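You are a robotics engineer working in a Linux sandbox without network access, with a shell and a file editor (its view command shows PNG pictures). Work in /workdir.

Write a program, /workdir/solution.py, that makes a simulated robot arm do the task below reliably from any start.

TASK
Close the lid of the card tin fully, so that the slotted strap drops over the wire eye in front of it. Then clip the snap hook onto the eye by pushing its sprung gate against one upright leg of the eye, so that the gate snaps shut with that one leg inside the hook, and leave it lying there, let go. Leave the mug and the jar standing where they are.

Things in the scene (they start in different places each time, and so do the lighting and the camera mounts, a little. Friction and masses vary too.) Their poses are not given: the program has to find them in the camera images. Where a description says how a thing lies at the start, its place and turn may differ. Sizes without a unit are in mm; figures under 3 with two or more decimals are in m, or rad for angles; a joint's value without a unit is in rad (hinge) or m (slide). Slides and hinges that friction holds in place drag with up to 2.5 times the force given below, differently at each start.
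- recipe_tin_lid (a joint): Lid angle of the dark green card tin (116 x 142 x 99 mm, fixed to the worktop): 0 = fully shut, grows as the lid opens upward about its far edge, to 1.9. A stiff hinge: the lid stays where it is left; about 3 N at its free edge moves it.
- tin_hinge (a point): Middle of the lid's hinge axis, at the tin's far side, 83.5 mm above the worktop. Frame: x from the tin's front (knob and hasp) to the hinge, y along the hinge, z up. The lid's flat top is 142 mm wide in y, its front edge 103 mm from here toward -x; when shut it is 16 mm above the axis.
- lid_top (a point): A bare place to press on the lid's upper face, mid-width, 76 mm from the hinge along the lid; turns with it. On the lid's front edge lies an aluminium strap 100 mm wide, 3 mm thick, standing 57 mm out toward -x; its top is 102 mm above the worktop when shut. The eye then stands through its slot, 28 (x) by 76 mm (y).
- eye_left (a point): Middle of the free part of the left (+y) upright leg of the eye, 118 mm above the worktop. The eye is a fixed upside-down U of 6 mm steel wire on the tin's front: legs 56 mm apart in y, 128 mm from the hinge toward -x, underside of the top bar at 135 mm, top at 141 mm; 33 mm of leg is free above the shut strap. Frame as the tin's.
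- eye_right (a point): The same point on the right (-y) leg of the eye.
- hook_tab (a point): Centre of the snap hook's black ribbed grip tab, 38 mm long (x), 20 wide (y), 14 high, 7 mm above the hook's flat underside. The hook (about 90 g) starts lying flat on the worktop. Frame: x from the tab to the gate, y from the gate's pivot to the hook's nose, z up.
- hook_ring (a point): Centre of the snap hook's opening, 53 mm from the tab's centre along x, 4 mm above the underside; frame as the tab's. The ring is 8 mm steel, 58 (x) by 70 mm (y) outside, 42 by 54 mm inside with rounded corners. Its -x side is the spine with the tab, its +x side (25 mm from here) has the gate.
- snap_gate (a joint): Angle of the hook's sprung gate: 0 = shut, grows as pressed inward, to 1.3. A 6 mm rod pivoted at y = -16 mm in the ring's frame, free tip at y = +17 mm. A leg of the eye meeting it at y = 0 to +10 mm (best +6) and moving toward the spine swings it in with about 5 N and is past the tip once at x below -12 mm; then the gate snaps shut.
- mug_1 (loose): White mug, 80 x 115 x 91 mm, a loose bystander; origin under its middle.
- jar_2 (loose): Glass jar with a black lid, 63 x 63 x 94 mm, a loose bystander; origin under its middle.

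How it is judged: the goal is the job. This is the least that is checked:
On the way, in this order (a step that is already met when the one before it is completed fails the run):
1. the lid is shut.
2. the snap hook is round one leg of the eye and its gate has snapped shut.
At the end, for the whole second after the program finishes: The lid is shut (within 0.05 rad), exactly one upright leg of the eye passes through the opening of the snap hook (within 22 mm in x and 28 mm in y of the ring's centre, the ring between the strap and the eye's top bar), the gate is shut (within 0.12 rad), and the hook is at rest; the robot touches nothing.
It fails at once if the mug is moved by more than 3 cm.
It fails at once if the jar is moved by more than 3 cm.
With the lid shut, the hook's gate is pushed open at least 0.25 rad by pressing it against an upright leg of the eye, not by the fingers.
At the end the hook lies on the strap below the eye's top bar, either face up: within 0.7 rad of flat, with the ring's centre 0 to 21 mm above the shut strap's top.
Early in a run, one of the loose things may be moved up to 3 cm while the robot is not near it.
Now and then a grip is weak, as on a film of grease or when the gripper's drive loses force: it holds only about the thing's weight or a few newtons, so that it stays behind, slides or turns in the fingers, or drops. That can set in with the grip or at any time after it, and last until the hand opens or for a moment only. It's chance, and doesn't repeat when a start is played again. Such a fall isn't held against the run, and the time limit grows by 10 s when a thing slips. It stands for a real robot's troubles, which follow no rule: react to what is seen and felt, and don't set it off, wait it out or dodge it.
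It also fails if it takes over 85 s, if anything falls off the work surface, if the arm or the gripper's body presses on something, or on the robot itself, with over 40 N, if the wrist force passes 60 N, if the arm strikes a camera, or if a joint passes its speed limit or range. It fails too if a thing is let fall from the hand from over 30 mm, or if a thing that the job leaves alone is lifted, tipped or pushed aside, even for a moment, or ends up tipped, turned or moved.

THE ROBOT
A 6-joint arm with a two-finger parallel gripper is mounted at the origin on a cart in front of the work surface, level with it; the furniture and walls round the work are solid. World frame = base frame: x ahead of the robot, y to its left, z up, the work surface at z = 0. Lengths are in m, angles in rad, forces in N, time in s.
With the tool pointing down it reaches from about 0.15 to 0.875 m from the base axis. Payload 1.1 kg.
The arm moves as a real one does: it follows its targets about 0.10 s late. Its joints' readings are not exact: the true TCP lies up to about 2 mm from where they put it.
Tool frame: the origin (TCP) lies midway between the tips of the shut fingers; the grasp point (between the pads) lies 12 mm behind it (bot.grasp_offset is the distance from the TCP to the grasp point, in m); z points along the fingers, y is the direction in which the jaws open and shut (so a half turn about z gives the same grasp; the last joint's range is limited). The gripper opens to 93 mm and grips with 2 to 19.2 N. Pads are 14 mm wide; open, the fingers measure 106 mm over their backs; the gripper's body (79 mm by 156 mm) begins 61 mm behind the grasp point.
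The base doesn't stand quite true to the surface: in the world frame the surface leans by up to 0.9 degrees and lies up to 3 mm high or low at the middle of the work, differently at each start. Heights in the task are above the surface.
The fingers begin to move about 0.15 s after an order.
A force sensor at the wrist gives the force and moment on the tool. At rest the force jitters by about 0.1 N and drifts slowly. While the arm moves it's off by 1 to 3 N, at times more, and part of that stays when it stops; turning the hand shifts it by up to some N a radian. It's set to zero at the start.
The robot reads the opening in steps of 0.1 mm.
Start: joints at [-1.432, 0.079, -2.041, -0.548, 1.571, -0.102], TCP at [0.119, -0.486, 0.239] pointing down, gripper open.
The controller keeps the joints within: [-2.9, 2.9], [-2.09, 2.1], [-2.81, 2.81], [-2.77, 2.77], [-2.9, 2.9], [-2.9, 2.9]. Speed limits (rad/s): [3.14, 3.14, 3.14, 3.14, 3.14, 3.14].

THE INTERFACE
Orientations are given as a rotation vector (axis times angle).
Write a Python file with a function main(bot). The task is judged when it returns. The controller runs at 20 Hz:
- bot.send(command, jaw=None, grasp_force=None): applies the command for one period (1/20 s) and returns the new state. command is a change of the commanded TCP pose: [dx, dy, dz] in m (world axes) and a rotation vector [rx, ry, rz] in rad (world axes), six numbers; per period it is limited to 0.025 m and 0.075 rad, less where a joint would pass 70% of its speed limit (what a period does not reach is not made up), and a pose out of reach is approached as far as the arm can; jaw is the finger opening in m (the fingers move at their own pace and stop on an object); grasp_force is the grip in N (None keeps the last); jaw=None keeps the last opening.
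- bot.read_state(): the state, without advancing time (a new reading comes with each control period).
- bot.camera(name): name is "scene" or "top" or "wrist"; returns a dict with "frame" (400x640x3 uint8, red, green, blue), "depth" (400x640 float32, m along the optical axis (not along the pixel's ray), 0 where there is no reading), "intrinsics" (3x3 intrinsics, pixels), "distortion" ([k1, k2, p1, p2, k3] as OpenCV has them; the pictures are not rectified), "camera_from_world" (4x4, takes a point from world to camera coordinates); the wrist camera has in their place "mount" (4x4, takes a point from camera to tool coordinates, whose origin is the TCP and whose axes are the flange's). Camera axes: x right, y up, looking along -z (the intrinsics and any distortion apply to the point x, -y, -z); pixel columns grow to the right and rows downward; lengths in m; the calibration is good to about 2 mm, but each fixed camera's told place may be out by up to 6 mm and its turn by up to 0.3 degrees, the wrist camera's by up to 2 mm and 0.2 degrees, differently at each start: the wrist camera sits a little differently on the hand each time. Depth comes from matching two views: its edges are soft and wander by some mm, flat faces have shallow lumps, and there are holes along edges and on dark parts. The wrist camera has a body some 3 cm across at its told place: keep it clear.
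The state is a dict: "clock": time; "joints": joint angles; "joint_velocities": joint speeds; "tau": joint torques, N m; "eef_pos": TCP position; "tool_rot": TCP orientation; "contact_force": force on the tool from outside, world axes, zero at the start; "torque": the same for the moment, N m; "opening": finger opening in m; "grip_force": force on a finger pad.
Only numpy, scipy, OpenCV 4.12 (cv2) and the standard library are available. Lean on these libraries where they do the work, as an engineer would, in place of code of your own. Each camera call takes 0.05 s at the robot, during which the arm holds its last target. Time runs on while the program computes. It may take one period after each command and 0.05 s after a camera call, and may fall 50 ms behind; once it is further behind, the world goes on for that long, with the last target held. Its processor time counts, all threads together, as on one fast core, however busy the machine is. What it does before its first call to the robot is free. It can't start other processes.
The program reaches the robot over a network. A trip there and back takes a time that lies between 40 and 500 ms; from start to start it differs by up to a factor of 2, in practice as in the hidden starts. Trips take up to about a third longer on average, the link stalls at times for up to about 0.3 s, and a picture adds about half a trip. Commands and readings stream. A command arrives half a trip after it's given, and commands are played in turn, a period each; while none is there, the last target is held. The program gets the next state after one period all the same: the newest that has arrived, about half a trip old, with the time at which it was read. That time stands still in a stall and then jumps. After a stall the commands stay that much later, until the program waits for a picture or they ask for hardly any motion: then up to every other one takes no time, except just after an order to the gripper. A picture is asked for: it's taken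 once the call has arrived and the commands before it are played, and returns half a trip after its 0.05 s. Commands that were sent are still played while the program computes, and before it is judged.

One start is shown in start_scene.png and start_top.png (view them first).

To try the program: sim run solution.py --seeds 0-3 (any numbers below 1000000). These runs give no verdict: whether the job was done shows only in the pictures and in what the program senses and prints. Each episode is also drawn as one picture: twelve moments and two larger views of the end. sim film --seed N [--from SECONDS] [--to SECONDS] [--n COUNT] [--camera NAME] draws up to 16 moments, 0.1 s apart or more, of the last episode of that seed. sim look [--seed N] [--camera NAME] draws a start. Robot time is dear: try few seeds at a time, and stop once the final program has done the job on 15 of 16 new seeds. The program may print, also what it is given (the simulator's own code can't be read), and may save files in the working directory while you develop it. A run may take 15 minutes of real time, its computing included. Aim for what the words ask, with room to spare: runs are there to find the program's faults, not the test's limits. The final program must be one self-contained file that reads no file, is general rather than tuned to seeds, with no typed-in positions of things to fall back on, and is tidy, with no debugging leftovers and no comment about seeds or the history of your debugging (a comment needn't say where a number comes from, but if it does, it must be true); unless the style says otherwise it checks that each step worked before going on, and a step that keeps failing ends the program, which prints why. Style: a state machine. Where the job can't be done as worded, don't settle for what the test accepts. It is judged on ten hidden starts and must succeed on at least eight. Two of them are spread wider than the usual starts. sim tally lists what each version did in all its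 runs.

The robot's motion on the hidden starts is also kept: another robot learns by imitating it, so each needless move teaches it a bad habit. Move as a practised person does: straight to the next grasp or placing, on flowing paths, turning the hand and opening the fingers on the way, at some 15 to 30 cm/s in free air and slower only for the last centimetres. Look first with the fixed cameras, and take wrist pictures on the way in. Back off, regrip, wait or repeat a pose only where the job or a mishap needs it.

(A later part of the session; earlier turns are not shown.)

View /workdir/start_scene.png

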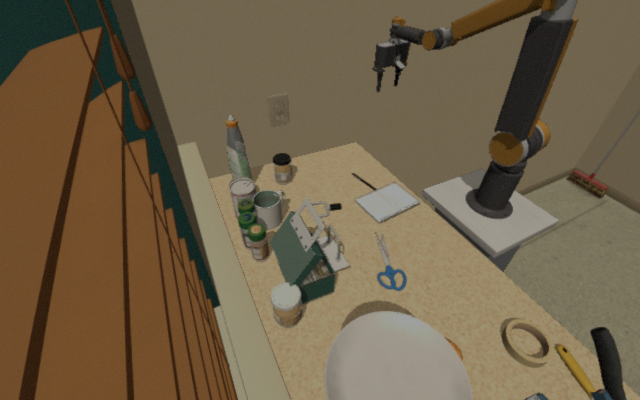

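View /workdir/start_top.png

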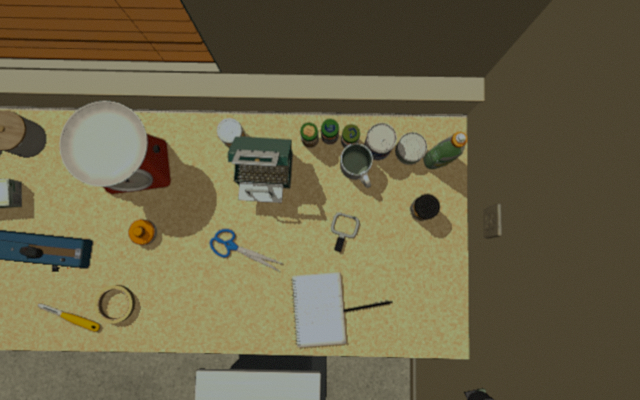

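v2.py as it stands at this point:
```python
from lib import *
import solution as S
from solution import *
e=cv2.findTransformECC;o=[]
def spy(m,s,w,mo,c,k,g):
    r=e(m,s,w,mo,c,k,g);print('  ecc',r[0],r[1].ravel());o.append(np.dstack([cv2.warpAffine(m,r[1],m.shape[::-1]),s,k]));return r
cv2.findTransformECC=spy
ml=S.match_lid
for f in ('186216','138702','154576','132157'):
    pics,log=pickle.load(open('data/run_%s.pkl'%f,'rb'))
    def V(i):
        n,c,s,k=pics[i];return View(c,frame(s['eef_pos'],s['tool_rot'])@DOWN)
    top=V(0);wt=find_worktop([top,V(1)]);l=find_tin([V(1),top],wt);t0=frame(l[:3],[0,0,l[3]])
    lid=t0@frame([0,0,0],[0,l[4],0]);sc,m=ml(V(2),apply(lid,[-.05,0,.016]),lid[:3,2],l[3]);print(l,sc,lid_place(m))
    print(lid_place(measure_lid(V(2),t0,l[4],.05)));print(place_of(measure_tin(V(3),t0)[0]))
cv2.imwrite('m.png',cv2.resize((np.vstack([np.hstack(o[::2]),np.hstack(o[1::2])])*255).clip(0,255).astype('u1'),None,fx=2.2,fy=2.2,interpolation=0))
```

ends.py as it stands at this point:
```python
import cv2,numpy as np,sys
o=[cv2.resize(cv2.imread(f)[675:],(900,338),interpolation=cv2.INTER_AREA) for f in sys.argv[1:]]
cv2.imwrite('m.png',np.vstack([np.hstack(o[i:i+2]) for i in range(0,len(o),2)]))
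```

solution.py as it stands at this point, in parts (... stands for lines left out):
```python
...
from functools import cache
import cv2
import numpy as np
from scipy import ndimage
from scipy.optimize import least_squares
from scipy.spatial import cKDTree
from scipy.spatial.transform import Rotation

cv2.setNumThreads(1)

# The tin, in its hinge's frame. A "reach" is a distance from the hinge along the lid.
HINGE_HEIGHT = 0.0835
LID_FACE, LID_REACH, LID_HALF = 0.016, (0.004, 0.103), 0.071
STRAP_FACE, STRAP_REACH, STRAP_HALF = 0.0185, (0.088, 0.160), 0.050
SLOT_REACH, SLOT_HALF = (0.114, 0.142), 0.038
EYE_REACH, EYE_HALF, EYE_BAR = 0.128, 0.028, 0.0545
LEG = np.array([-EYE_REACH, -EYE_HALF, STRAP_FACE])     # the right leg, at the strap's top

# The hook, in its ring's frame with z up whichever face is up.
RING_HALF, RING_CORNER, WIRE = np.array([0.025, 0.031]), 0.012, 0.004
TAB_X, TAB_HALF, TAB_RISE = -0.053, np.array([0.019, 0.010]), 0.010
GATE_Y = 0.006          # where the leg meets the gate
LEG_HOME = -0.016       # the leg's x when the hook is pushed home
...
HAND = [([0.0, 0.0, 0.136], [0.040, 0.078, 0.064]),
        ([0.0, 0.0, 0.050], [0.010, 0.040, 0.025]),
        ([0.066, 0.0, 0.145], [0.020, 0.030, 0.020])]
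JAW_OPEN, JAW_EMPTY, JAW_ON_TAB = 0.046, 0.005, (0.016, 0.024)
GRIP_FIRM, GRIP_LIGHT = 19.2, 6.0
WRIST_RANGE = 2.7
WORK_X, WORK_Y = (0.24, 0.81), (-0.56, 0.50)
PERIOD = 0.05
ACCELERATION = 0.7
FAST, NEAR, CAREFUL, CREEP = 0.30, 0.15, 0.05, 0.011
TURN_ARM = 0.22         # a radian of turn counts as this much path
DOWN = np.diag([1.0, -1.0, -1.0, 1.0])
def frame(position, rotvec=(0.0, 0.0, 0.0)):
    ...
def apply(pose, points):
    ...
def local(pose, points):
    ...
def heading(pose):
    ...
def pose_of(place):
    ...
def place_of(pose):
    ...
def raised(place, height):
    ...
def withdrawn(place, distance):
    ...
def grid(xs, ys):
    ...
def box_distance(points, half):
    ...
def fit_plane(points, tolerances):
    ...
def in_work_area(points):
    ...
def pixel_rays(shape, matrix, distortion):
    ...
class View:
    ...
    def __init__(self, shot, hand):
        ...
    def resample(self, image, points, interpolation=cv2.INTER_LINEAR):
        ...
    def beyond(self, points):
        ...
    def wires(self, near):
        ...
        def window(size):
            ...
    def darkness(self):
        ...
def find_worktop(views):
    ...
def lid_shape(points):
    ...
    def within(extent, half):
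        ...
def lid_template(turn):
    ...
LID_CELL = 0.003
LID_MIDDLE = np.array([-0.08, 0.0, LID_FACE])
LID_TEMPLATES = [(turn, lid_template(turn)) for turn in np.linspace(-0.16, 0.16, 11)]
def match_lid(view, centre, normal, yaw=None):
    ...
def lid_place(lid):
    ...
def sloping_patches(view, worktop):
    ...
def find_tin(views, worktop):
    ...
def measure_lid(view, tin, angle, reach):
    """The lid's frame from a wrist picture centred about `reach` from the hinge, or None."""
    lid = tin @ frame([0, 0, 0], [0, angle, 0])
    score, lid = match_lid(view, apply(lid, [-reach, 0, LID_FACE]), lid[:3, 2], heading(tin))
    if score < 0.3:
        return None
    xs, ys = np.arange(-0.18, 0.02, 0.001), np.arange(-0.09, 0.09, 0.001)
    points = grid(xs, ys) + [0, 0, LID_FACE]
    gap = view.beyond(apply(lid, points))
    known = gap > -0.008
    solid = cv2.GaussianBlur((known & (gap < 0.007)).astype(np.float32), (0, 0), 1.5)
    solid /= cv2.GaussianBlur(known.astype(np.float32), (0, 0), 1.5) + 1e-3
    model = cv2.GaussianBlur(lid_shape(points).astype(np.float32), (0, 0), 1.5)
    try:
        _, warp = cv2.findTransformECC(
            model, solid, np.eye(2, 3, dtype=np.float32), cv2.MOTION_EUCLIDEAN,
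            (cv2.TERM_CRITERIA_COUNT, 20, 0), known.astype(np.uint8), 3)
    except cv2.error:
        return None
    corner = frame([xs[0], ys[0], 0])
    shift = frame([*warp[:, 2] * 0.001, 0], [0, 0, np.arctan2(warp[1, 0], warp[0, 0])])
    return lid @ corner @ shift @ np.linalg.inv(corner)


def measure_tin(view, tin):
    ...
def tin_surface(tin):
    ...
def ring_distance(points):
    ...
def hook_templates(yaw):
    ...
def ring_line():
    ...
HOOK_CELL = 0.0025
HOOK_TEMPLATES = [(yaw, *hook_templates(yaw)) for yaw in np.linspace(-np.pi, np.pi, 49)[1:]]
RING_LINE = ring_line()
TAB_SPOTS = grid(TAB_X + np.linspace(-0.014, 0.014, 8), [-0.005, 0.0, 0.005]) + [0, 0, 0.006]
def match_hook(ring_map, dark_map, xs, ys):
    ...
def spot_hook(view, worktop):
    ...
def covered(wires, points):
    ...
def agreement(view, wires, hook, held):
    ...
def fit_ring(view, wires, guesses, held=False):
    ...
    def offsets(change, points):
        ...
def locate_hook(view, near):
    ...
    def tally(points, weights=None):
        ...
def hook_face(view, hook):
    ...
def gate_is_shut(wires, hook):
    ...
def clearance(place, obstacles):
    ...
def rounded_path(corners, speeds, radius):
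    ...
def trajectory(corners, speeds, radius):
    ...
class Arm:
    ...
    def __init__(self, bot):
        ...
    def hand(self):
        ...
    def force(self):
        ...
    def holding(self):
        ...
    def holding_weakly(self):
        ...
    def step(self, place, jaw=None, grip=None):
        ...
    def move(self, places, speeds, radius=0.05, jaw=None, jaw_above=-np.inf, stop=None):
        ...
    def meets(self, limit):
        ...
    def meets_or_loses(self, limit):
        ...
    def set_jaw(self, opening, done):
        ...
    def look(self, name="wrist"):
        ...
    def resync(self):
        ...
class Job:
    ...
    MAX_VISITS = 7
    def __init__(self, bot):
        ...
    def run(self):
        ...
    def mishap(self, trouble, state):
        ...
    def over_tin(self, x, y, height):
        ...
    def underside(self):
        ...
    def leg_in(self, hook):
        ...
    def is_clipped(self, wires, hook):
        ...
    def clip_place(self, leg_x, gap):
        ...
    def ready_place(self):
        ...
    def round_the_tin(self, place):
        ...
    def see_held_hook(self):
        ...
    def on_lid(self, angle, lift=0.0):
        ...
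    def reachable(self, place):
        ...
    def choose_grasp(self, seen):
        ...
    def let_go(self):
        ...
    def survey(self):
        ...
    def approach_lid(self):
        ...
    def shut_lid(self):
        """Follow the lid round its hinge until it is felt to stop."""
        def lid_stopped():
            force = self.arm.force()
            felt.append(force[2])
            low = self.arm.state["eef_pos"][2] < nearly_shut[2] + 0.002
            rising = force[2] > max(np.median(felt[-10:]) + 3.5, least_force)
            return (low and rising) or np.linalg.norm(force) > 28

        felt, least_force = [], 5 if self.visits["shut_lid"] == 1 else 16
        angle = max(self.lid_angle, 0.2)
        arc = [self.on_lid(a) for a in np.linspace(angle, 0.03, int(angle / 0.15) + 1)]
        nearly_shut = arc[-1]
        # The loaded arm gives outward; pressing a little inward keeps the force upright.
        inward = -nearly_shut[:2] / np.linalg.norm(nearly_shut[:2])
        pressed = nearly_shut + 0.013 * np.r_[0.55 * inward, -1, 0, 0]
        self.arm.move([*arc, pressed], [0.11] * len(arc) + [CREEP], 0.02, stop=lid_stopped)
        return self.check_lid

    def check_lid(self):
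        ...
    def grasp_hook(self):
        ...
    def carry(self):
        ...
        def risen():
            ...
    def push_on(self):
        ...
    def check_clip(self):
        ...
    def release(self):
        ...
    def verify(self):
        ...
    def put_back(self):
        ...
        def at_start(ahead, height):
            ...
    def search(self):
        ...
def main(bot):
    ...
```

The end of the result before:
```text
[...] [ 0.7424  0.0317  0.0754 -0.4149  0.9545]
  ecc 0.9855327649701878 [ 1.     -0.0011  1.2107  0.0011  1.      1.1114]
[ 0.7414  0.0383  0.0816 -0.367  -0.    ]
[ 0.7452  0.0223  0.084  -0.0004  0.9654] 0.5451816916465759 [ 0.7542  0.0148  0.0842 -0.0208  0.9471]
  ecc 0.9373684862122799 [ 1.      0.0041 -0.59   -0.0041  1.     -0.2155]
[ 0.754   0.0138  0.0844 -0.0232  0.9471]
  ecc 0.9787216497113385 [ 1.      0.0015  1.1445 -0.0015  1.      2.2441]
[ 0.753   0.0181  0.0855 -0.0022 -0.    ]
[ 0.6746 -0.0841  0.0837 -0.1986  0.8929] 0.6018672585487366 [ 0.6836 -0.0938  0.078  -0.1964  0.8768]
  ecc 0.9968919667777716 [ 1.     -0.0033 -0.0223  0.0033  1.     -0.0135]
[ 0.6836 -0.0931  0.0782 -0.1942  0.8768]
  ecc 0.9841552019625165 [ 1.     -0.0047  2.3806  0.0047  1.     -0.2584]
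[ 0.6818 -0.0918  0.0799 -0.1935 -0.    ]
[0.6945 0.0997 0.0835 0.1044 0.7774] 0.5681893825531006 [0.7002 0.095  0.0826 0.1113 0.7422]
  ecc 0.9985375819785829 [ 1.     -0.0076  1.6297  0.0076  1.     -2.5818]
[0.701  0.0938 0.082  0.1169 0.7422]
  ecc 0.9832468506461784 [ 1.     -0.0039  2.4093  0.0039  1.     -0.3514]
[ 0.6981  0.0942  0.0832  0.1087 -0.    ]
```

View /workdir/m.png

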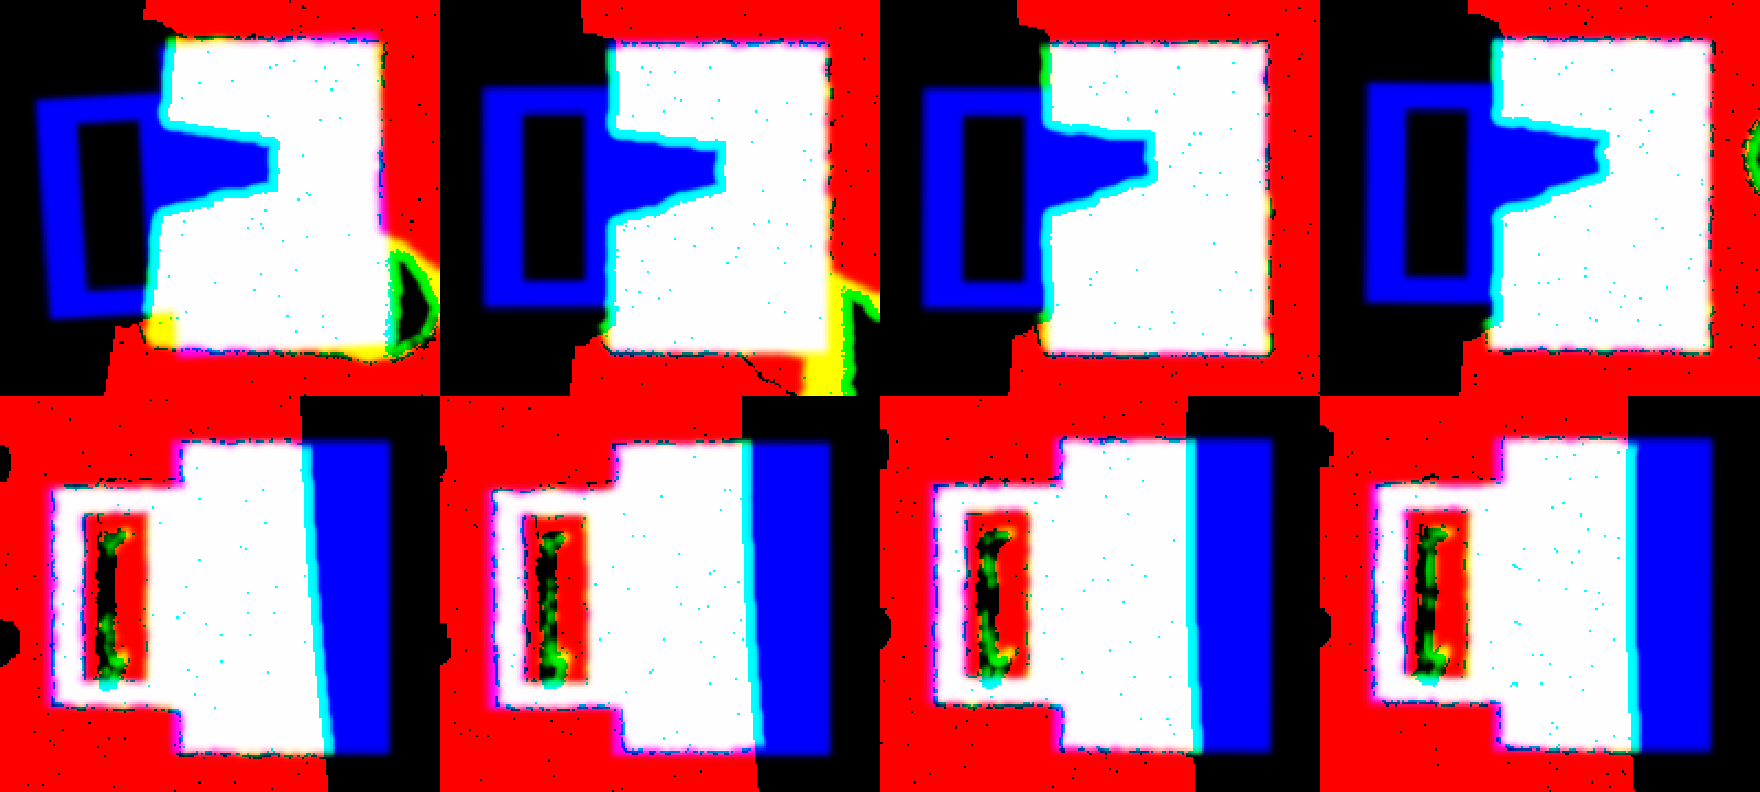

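```bash
cd /workdir; python3 - <<'E'
s=open('solution.py').read()
a=s.index("    known = gap > -0.008");b=s.index("    try:")
s=s[:a]+'''    shape = lid_shape(points)
    neighbours = (gap < 0.007) & ~ndimage.binary_dilation(shape, iterations=5)
    known = (gap > -0.008) & ~ndimage.binary_dilation(neighbours, iterations=9)
    solid = cv2.GaussianBlur((known & (gap < 0.007)).astype(np.float32), (0, 0), 2.5)
    solid /= cv2.GaussianBlur(known.astype(np.float32), (0, 0), 2.5) + 1e-3
    model = cv2.GaussianBlur(shape.astype(np.float32), (0, 0), 2.5)
'''+s[b:]
s=s.replace("< nearly_shut[2] + 0.002","< nearly_shut[2] + 0.008")
open('solution.py','w').write(s)
E
python3 v2.py
```

View /workdir/m.png

```text
[ 0.7424  0.0485  0.0841 -0.3044  0.9473] 0.547454833984375 [ 0.7448  0.0361  0.0744 -0.3781  0.9564]
  ecc 0.9958680063544406 [ 0.9994 -0.0351 -0.58    0.0351  0.9994 -5.4418]
[ 0.7431  0.0377  0.0775 -0.3579  0.9567]
  ecc 0.9915416477217728 [ 1.     -0.005   2.5799  0.005   1.      1.1256]
[ 0.7417  0.039   0.0816 -0.3631 -0.    ]
[ 0.7452  0.0223  0.084  -0.0004  0.9654] 0.5451816916465759 [ 0.7542  0.0148  0.0842 -0.0208  0.9471]
  ecc 0.9979915771352826 [ 1.      0.0094 -0.2995 -0.0094  1.      1.7135]
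[ 0.7545  0.0148  0.0838 -0.0263  0.9471]
  ecc 0.9886466797302004 [ 0.9999  0.0108  1.6661 -0.0108  0.9999  2.6985]
[ 0.753   0.0168  0.0855 -0.0115 -0.    ]
[ 0.6746 -0.0841  0.0837 -0.1986  0.8929] 0.6018672585487366 [ 0.6836 -0.0938  0.078  -0.1964  0.8768]
  ecc 0.9972904186388317 [ 1.      0.0054 -0.7249 -0.0054  1.      1.1383]
[ 0.6835 -0.0936  0.0781 -0.1998  0.8768]
  ecc 0.9915107642679778 [ 1.      0.0004  3.656  -0.0004  1.      0.2733]
[ 0.6817 -0.0922  0.0799 -0.1987 -0.    ]
[0.6945 0.0997 0.0835 0.1044 0.7774] 0.5681893825531006 [0.7002 0.095  0.0826 0.1113 0.7422]
  ecc 0.9989532404949698 [ 1.     -0.0029  1.3754  0.0029  1.     -1.4509]
[0.7011 0.0941 0.0819 0.1135 0.7422]
  ecc 0.989719022352839 [ 1.     -0.0018  3.3355  0.0018  1.     -0.0761]
[ 0.6981  0.0941  0.0832  0.1065 -0.    ]
```

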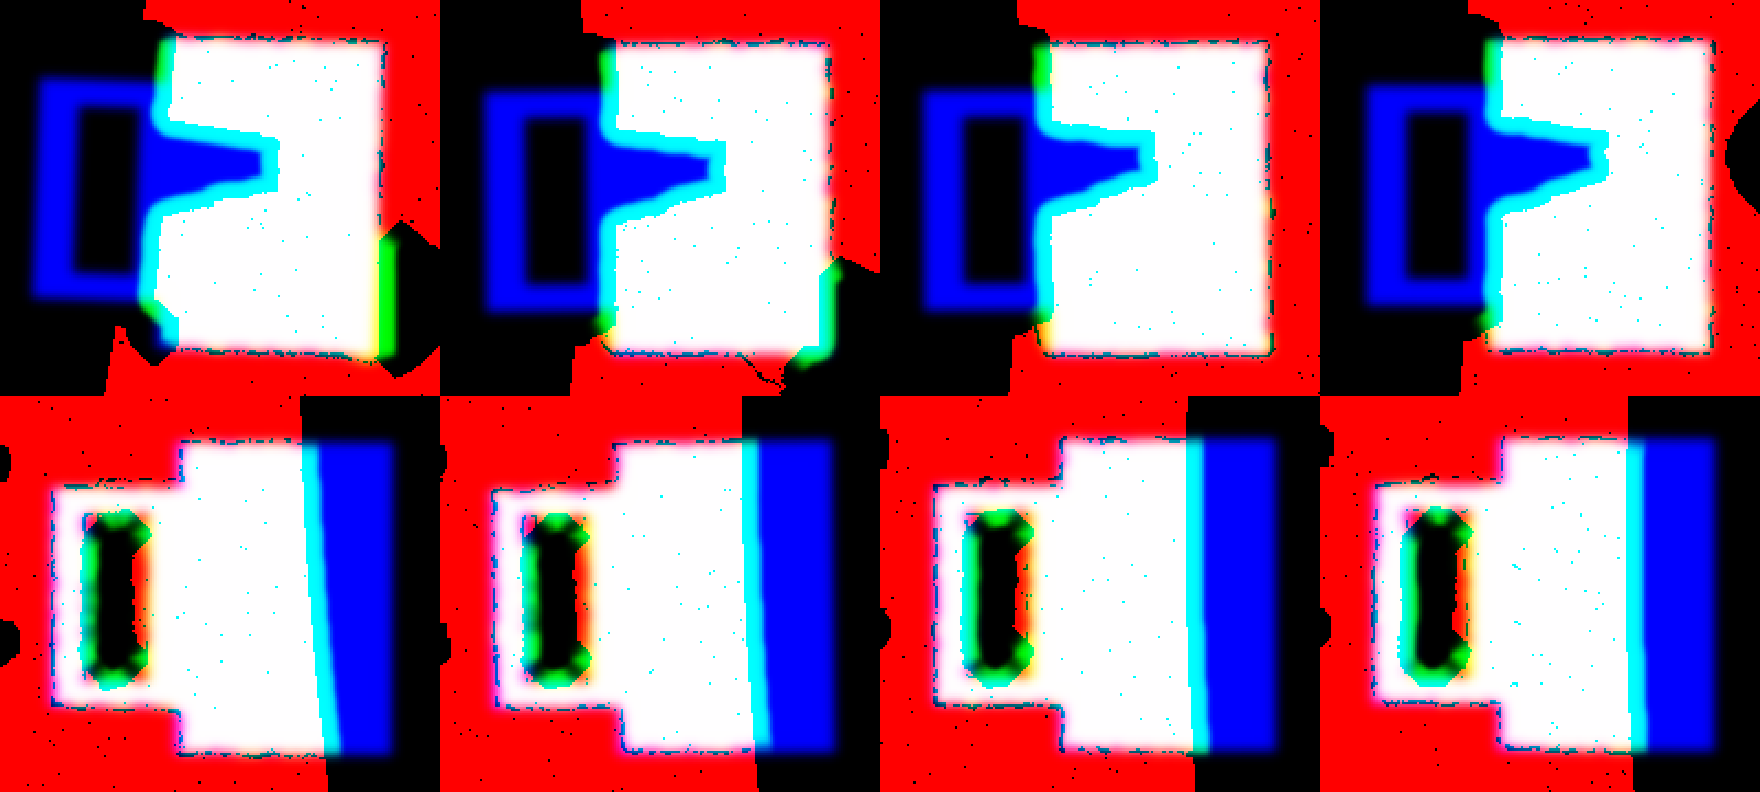

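```bash
cd /workdir; python3 - <<'E'
s=open('solution.py').read()
s=s.replace("(0.004, 0.103)","(0.002, 0.103)")
s=s.replace('''            felt.append(force[2])
''','''            if force[2] > 1.5:
                drag.append(force[2])
''')
s=s.replace('''rising = force[2] > max(np.median(felt[-10:]) + 3.5, least_force)''','''rising = force[2] > least_force and force[2] > np.median(drag[-10:]) + 3.5''')
s=s.replace("felt, least_force = []","drag, least_force = []")
open('solution.py','w').write(s)
E
sim run solution.py --seeds 200-207 | grep -v -e printed -e drawn
```

```text
seed 200: ran (21.56 s, 0.74 s of it while the program computed)
  peaks (forces smoothed over 0.04 s; joint_speed as a share of its limit): {'wrist_N': 17.86, 'joint_speed': 0.23}
    Done: the lid is shut and the hook lies clipped round one leg of the eye.
seed 201: ran (19.18 s, 0.69 s of it while the program computed)
  peaks (forces smoothed over 0.04 s; joint_speed as a share of its limit): {'wrist_N': 12.57, 'joint_speed': 0.21}
    Done: the lid is shut and the hook lies clipped round one leg of the eye.
seed 202: ran (20.6 s, 0.71 s of it while the program computed)
  peaks (forces smoothed over 0.04 s; joint_speed as a share of its limit): {'wrist_N': 19.47, 'joint_speed': 0.22}
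    Done: the lid is shut and the hook lies clipped round one leg of the eye.
seed 203: ran (22.82 s, 0.59 s of it while the program computed)
  peaks (forces smoothed over 0.04 s; joint_speed as a share of its limit): {'wrist_N': 19.8, 'joint_speed': 0.32}
    Done: the lid is shut and the hook lies clipped round one leg of the eye.
seed 204: ran (21.14 s, 0.83 s of it while the program computed)
  peaks (forces smoothed over 0.04 s; joint_speed as a share of its limit): {'wrist_N': 18.92, 'joint_speed': 0.26}
    Done: the lid is shut and the hook lies clipped round one leg of the eye.
seed 205: ran (19.55 s, 0.84 s of it while the program computed)
  peaks (forces smoothed over 0.04 s; joint_speed as a share of its limit): {'wrist_N': 18.0, 'joint_speed': 0.25}
    Done: the lid is shut and the hook lies clipped round one leg of the eye.
seed 206: ran (20.42 s, 0.82 s of it while the program computed)
  peaks (forces smoothed over 0.04 s; joint_speed as a share of its limit): {'wrist_N': 21.16, 'joint_speed': 0.23}
    Done: the lid is shut and the hook lies clipped round one leg of the eye.
seed 207: ran (21.57 s, 0.92 s of it while the program computed)
  peaks (forces smoothed over 0.04 s; joint_speed as a share of its limit): {'wrist_N': 19.04, 'joint_speed': 0.21}
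    Done: the lid is shut and the hook lies clipped round one leg of the eye.
8 run
```

```bash
cd /workdir; sim run solution.py --seeds 208-215 | grep -v -e printed -e drawn; cat > ends.py <<'E'
import cv2,numpy as np,sys
o=[cv2.putText(cv2.resize(cv2.imread(f)[675:,:600],(450,338),interpolation=cv2.INTER_AREA),f[-7:-4],(380,25),0,.8,(0,0,255),2) for f in sys.argv[1:]]
cv2.imwrite('m.png',np.vstack([np.hstack(o[i:i+4]) for i in range(0,len(o),4)]))
E
python3 ends.py pics/film_*_2[01][0-9].png; sim tally | tail -8
```

View /workdir/m.png

```text
seed 208: ran (22.37 s, 0.95 s of it while the program computed)
  peaks (forces smoothed over 0.04 s; joint_speed as a share of its limit): {'wrist_N': 20.53, 'joint_speed': 0.28}
    Done: the lid is shut and the hook lies clipped round one leg of the eye.
seed 209: ran (22.26 s, 0.99 s of it while the program computed)
  peaks (forces smoothed over 0.04 s; joint_speed as a share of its limit): {'wrist_N': 19.89, 'joint_speed': 0.27}
    Done: the lid is shut and the hook lies clipped round one leg of the eye.
seed 210: ran (20.09 s, 0.84 s of it while the program computed)
  peaks (forces smoothed over 0.04 s; joint_speed as a share of its limit): {'wrist_N': 15.31, 'joint_speed': 0.21}
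    Done: the lid is shut and the hook lies clipped round one leg of the eye.
seed 211: ran (19.61 s, 1.02 s of it while the program computed)
  peaks (forces smoothed over 0.04 s; joint_speed as a share of its limit): {'wrist_N': 17.62, 'joint_speed': 0.4}
    Done: the lid is shut and the hook lies clipped round one leg of the eye.
seed 212: ran (20.19 s, 0.87 s of it while the program computed)
  peaks (forces smoothed over 0.04 s; joint_speed as a share of its limit): {'wrist_N': 17.23, 'joint_speed': 0.23}
    Done: the lid is shut and the hook lies clipped round one leg of the eye.
seed 213: ran (20.63 s, 0.92 s of it while the program computed)
  peaks (forces smoothed over 0.04 s; joint_speed as a share of its limit): {'wrist_N': 16.14, 'joint_speed': 0.26}
    Done: the lid is shut and the hook lies clipped round one leg of the eye.
seed 214: ran (21.46 s, 0.93 s of it while the program computed)
  peaks (forces smoothed over 0.04 s; joint_speed as a share of its limit): {'wrist_N': 18.8, 'joint_speed': 0.29}
    Done: the lid is shut and the hook lies clipped round one leg of the eye.
seed 215: ran (22.37 s, 0.99 s of it while the program computed)
  peaks (forces smoothed over 0.04 s; joint_speed as a share of its limit): {'wrist_N': 20.27, 'joint_speed': 0.22}
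    Done: the lid is shut and the hook lies clipped round one leg of the eye.
8 run
version 13, t_13.py: 1 runs, on seeds 13; peak wrist force 19 N, highest fall 0 mm, largest shift of a thing to be left alone 0 mm
version 14, t_10.py: 1 runs, on seeds 10; peak wrist force 28 N, highest fall 68 mm, largest shift of a thing to be left alone 0 mm
version 15, t_11.py: 1 runs, on seeds 11; peak wrist force 18 N, highest fall 30 mm, largest shift of a thing to be left alone 0 mm
version 16, t_14.py: 1 runs, on seeds 14; peak wrist force 16 N, highest fall 2 mm, largest shift of a thing to be left alone 0 mm
version 17, t_15.py: 1 runs, on seeds 15; peak wrist force 19 N, highest fall 2 mm, largest shift of a thing to be left alone 0 mm
version 18, solution.py: 8 runs, on seeds 100-107; peak wrist force 36 N, highest fall 0 mm, largest shift of a thing to be left alone 0 mm
version 19, t.py: 1 runs, on seeds 100; peak wrist force 37 N, highest fall 0 mm, largest shift of a thing to be left alone 0 mm
version 20, solution.py as it stands: 16 runs, on seeds 200-215; peak wrist force 21 N, highest fall 0 mm, largest shift of a thing to be left alone 1 mm
```

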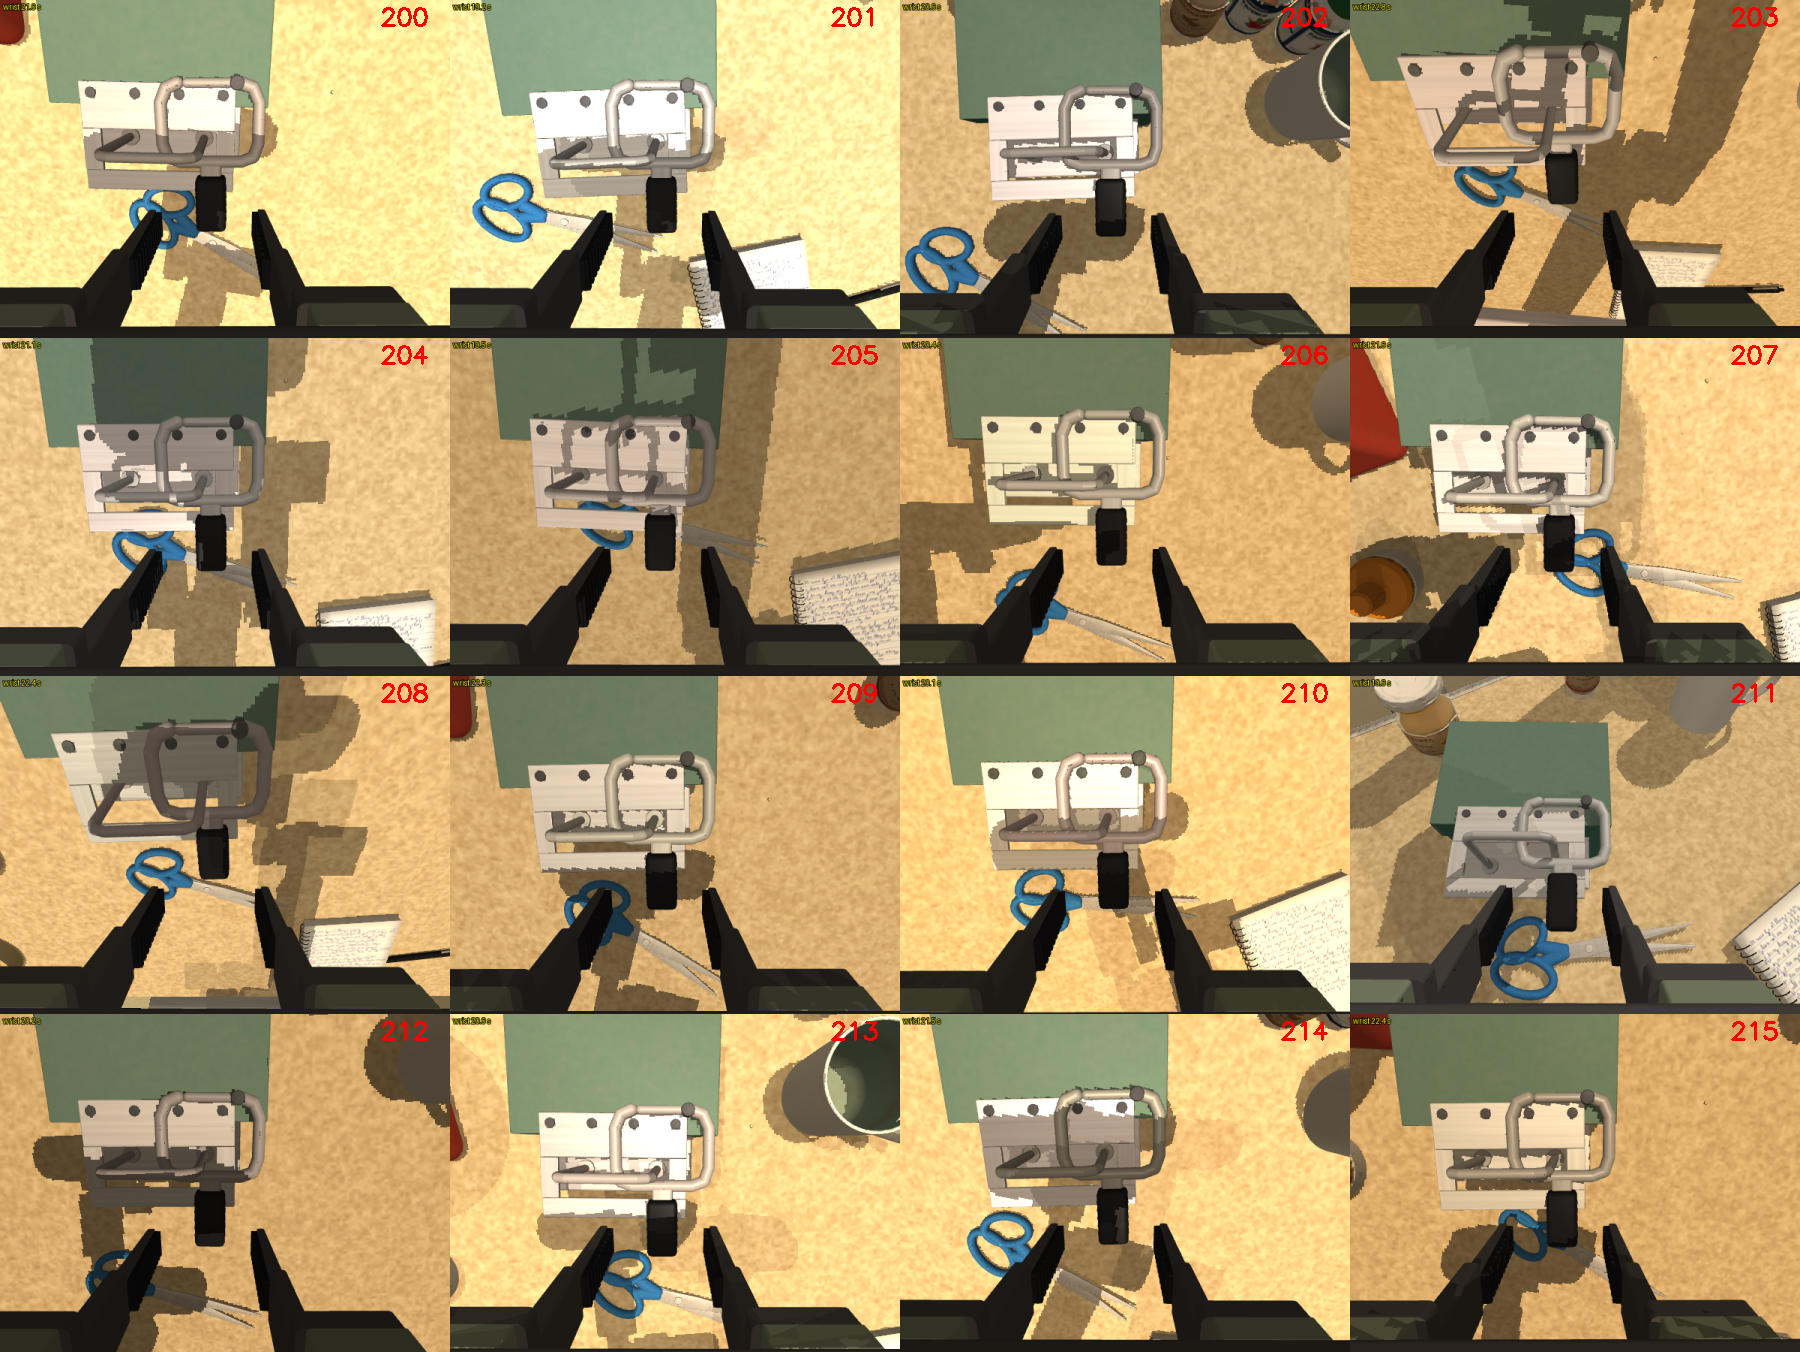

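```bash
cd /workdir; sim tally | head -30; sim film --seed 203 --from 10.5 --to 16 --n 12 --camera top; sim film --seed 208 --from 10.5 --to 16 --n 12 --camera top; cat > ends2.py <<'E'
import cv2,numpy as np,sys
o=[cv2.putText(cv2.resize(cv2.imread(f)[675:,600:],(450,338),interpolation=cv2.INTER_AREA),f[-7:-4],(380,25),0,.8,(0,0,255),2) for f in sys.argv[1:]]
cv2.imwrite('m.png',np.vstack([np.hstack(o[i:i+4]) for i in range(0,len(o),4)]))
E
python3 ends2.py pics/film_*_2[01][0-9].png; ls pics/part*
```

View /workdir/m.png

```text
versions 1-8: 29 runs
version 9, t_9.py: 1 runs, on seeds 9; peak wrist force 15 N, highest fall 0 mm, largest shift of a thing to be left alone 0 mm
version 10, t_11.py: 1 runs, on seeds 11; peak wrist force 62 N, highest fall 0 mm, largest shift of a thing to be left alone 0 mm
version 11, t_10.py: 1 runs, on seeds 10; peak wrist force 26 N, highest fall 68 mm, largest shift of a thing to be left alone 0 mm
version 12, t_12.py: 1 runs, on seeds 12; peak wrist force 20 N, highest fall 98 mm, largest shift of a thing to be left alone 0 mm
version 13, t_13.py: 1 runs, on seeds 13; peak wrist force 19 N, highest fall 0 mm, largest shift of a thing to be left alone 0 mm
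version 14, t_10.py: 1 runs, on seeds 10; peak wrist force 28 N, highest fall 68 mm, largest shift of a thing to be left alone 0 mm
version 15, t_11.py: 1 runs, on seeds 11; peak wrist force 18 N, highest fall 30 mm, largest shift of a thing to be left alone 0 mm
version 16, t_14.py: 1 runs, on seeds 14; peak wrist force 16 N, highest fall 2 mm, largest shift of a thing to be left alone 0 mm
version 17, t_15.py: 1 runs, on seeds 15; peak wrist force 19 N, highest fall 2 mm, largest shift of a thing to be left alone 0 mm
version 18, solution.py: 8 runs, on seeds 100-107; peak wrist force 36 N, highest fall 0 mm, largest shift of a thing to be left alone 0 mm
version 19, t.py: 1 runs, on seeds 100; peak wrist force 37 N, highest fall 0 mm, largest shift of a thing to be left alone 0 mm
version 20, solution.py as it stands: 16 runs, on seeds 200-215; peak wrist force 21 N, highest fall 0 mm, largest shift of a thing to be left alone 1 mm
picture: /workdir/pics/part_2_203.png
picture: /workdir/pics/part_3_208.png
pics/part_0_2.png
pics/part_1_9.png
pics/part_2_203.png
pics/part_3_208.png
```

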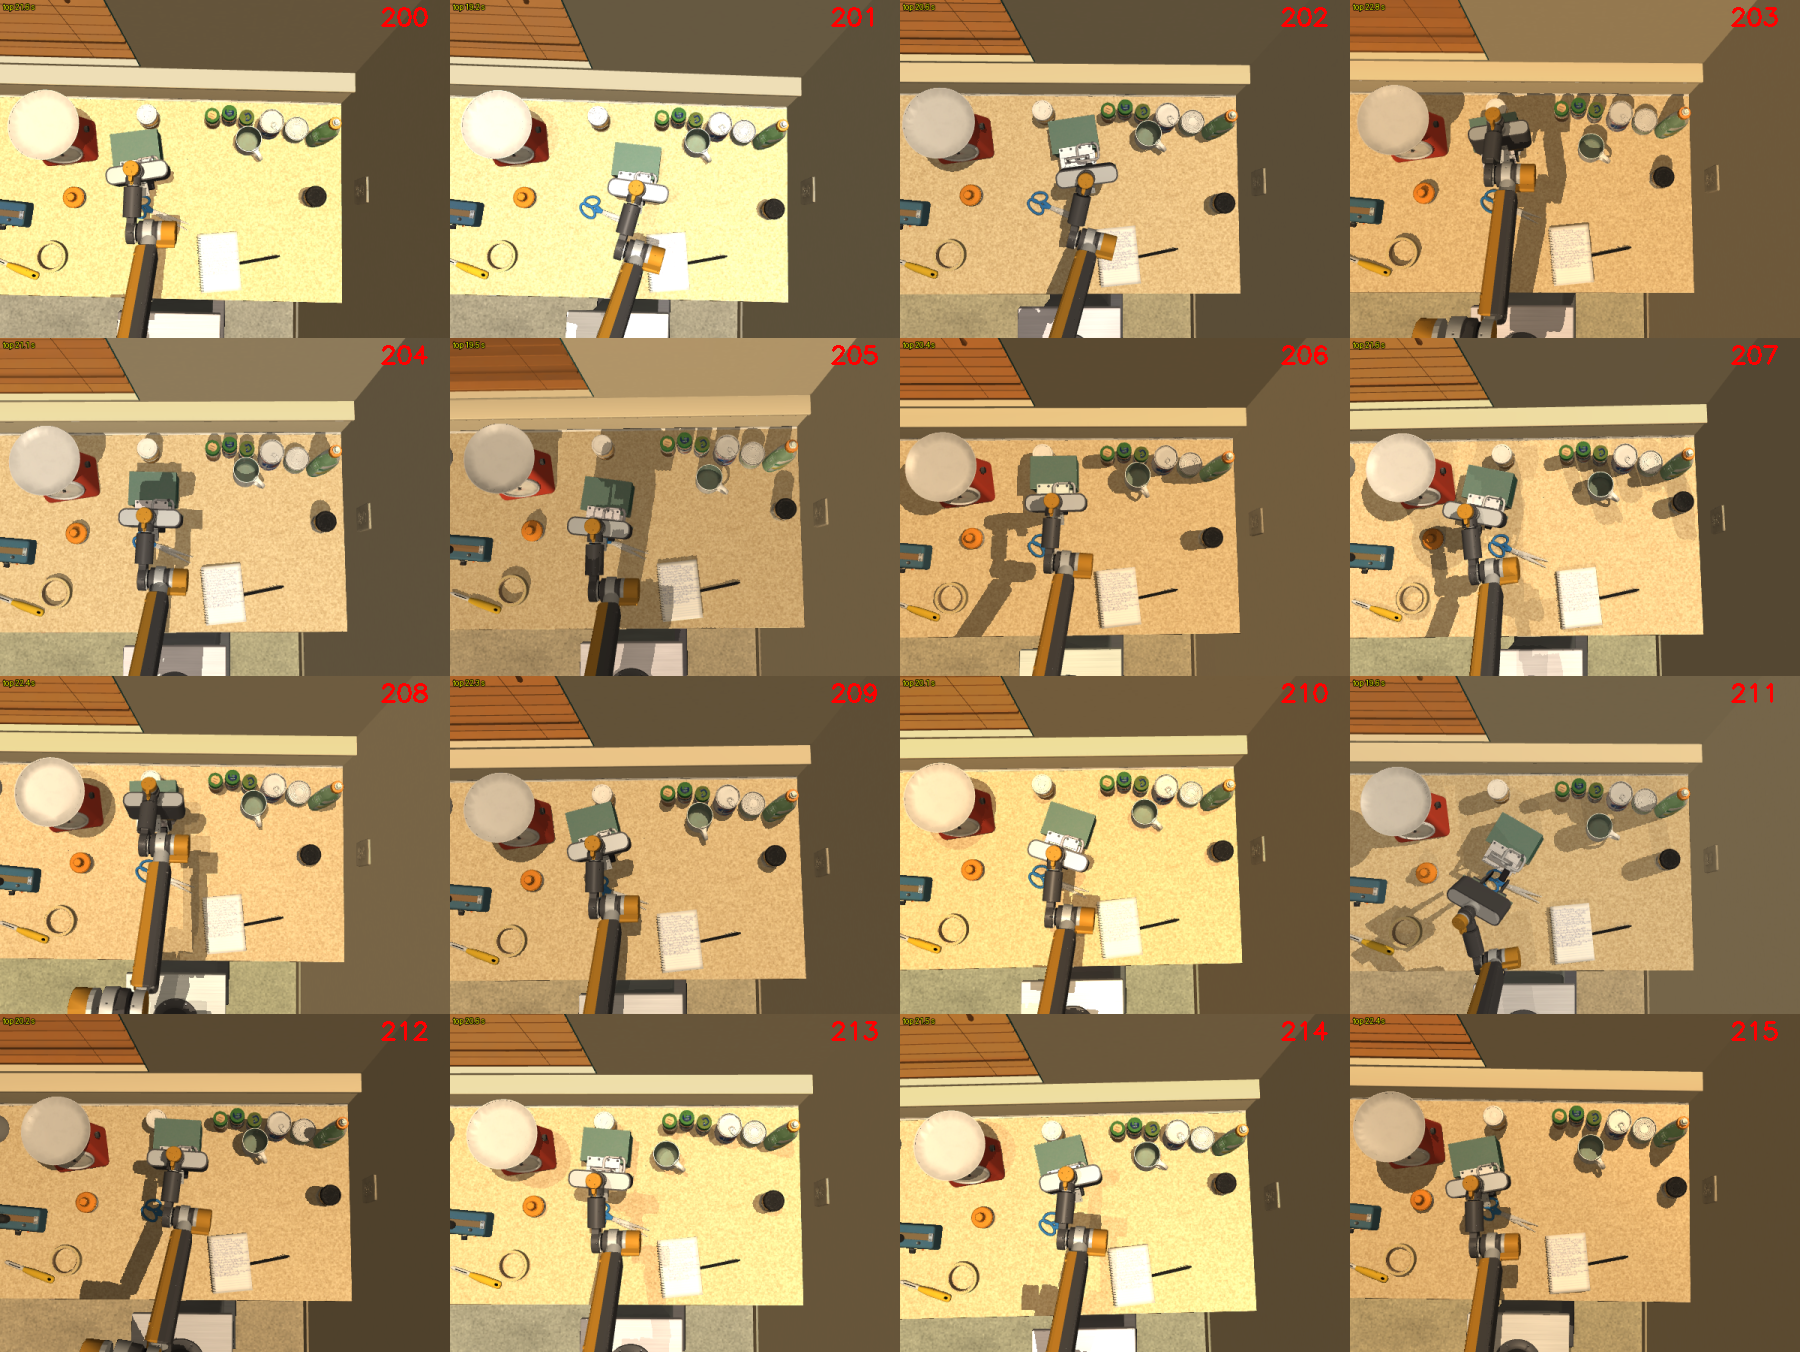

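View /workdir/pics/part_2_203.png

View /workdir/pics/part_3_208.png

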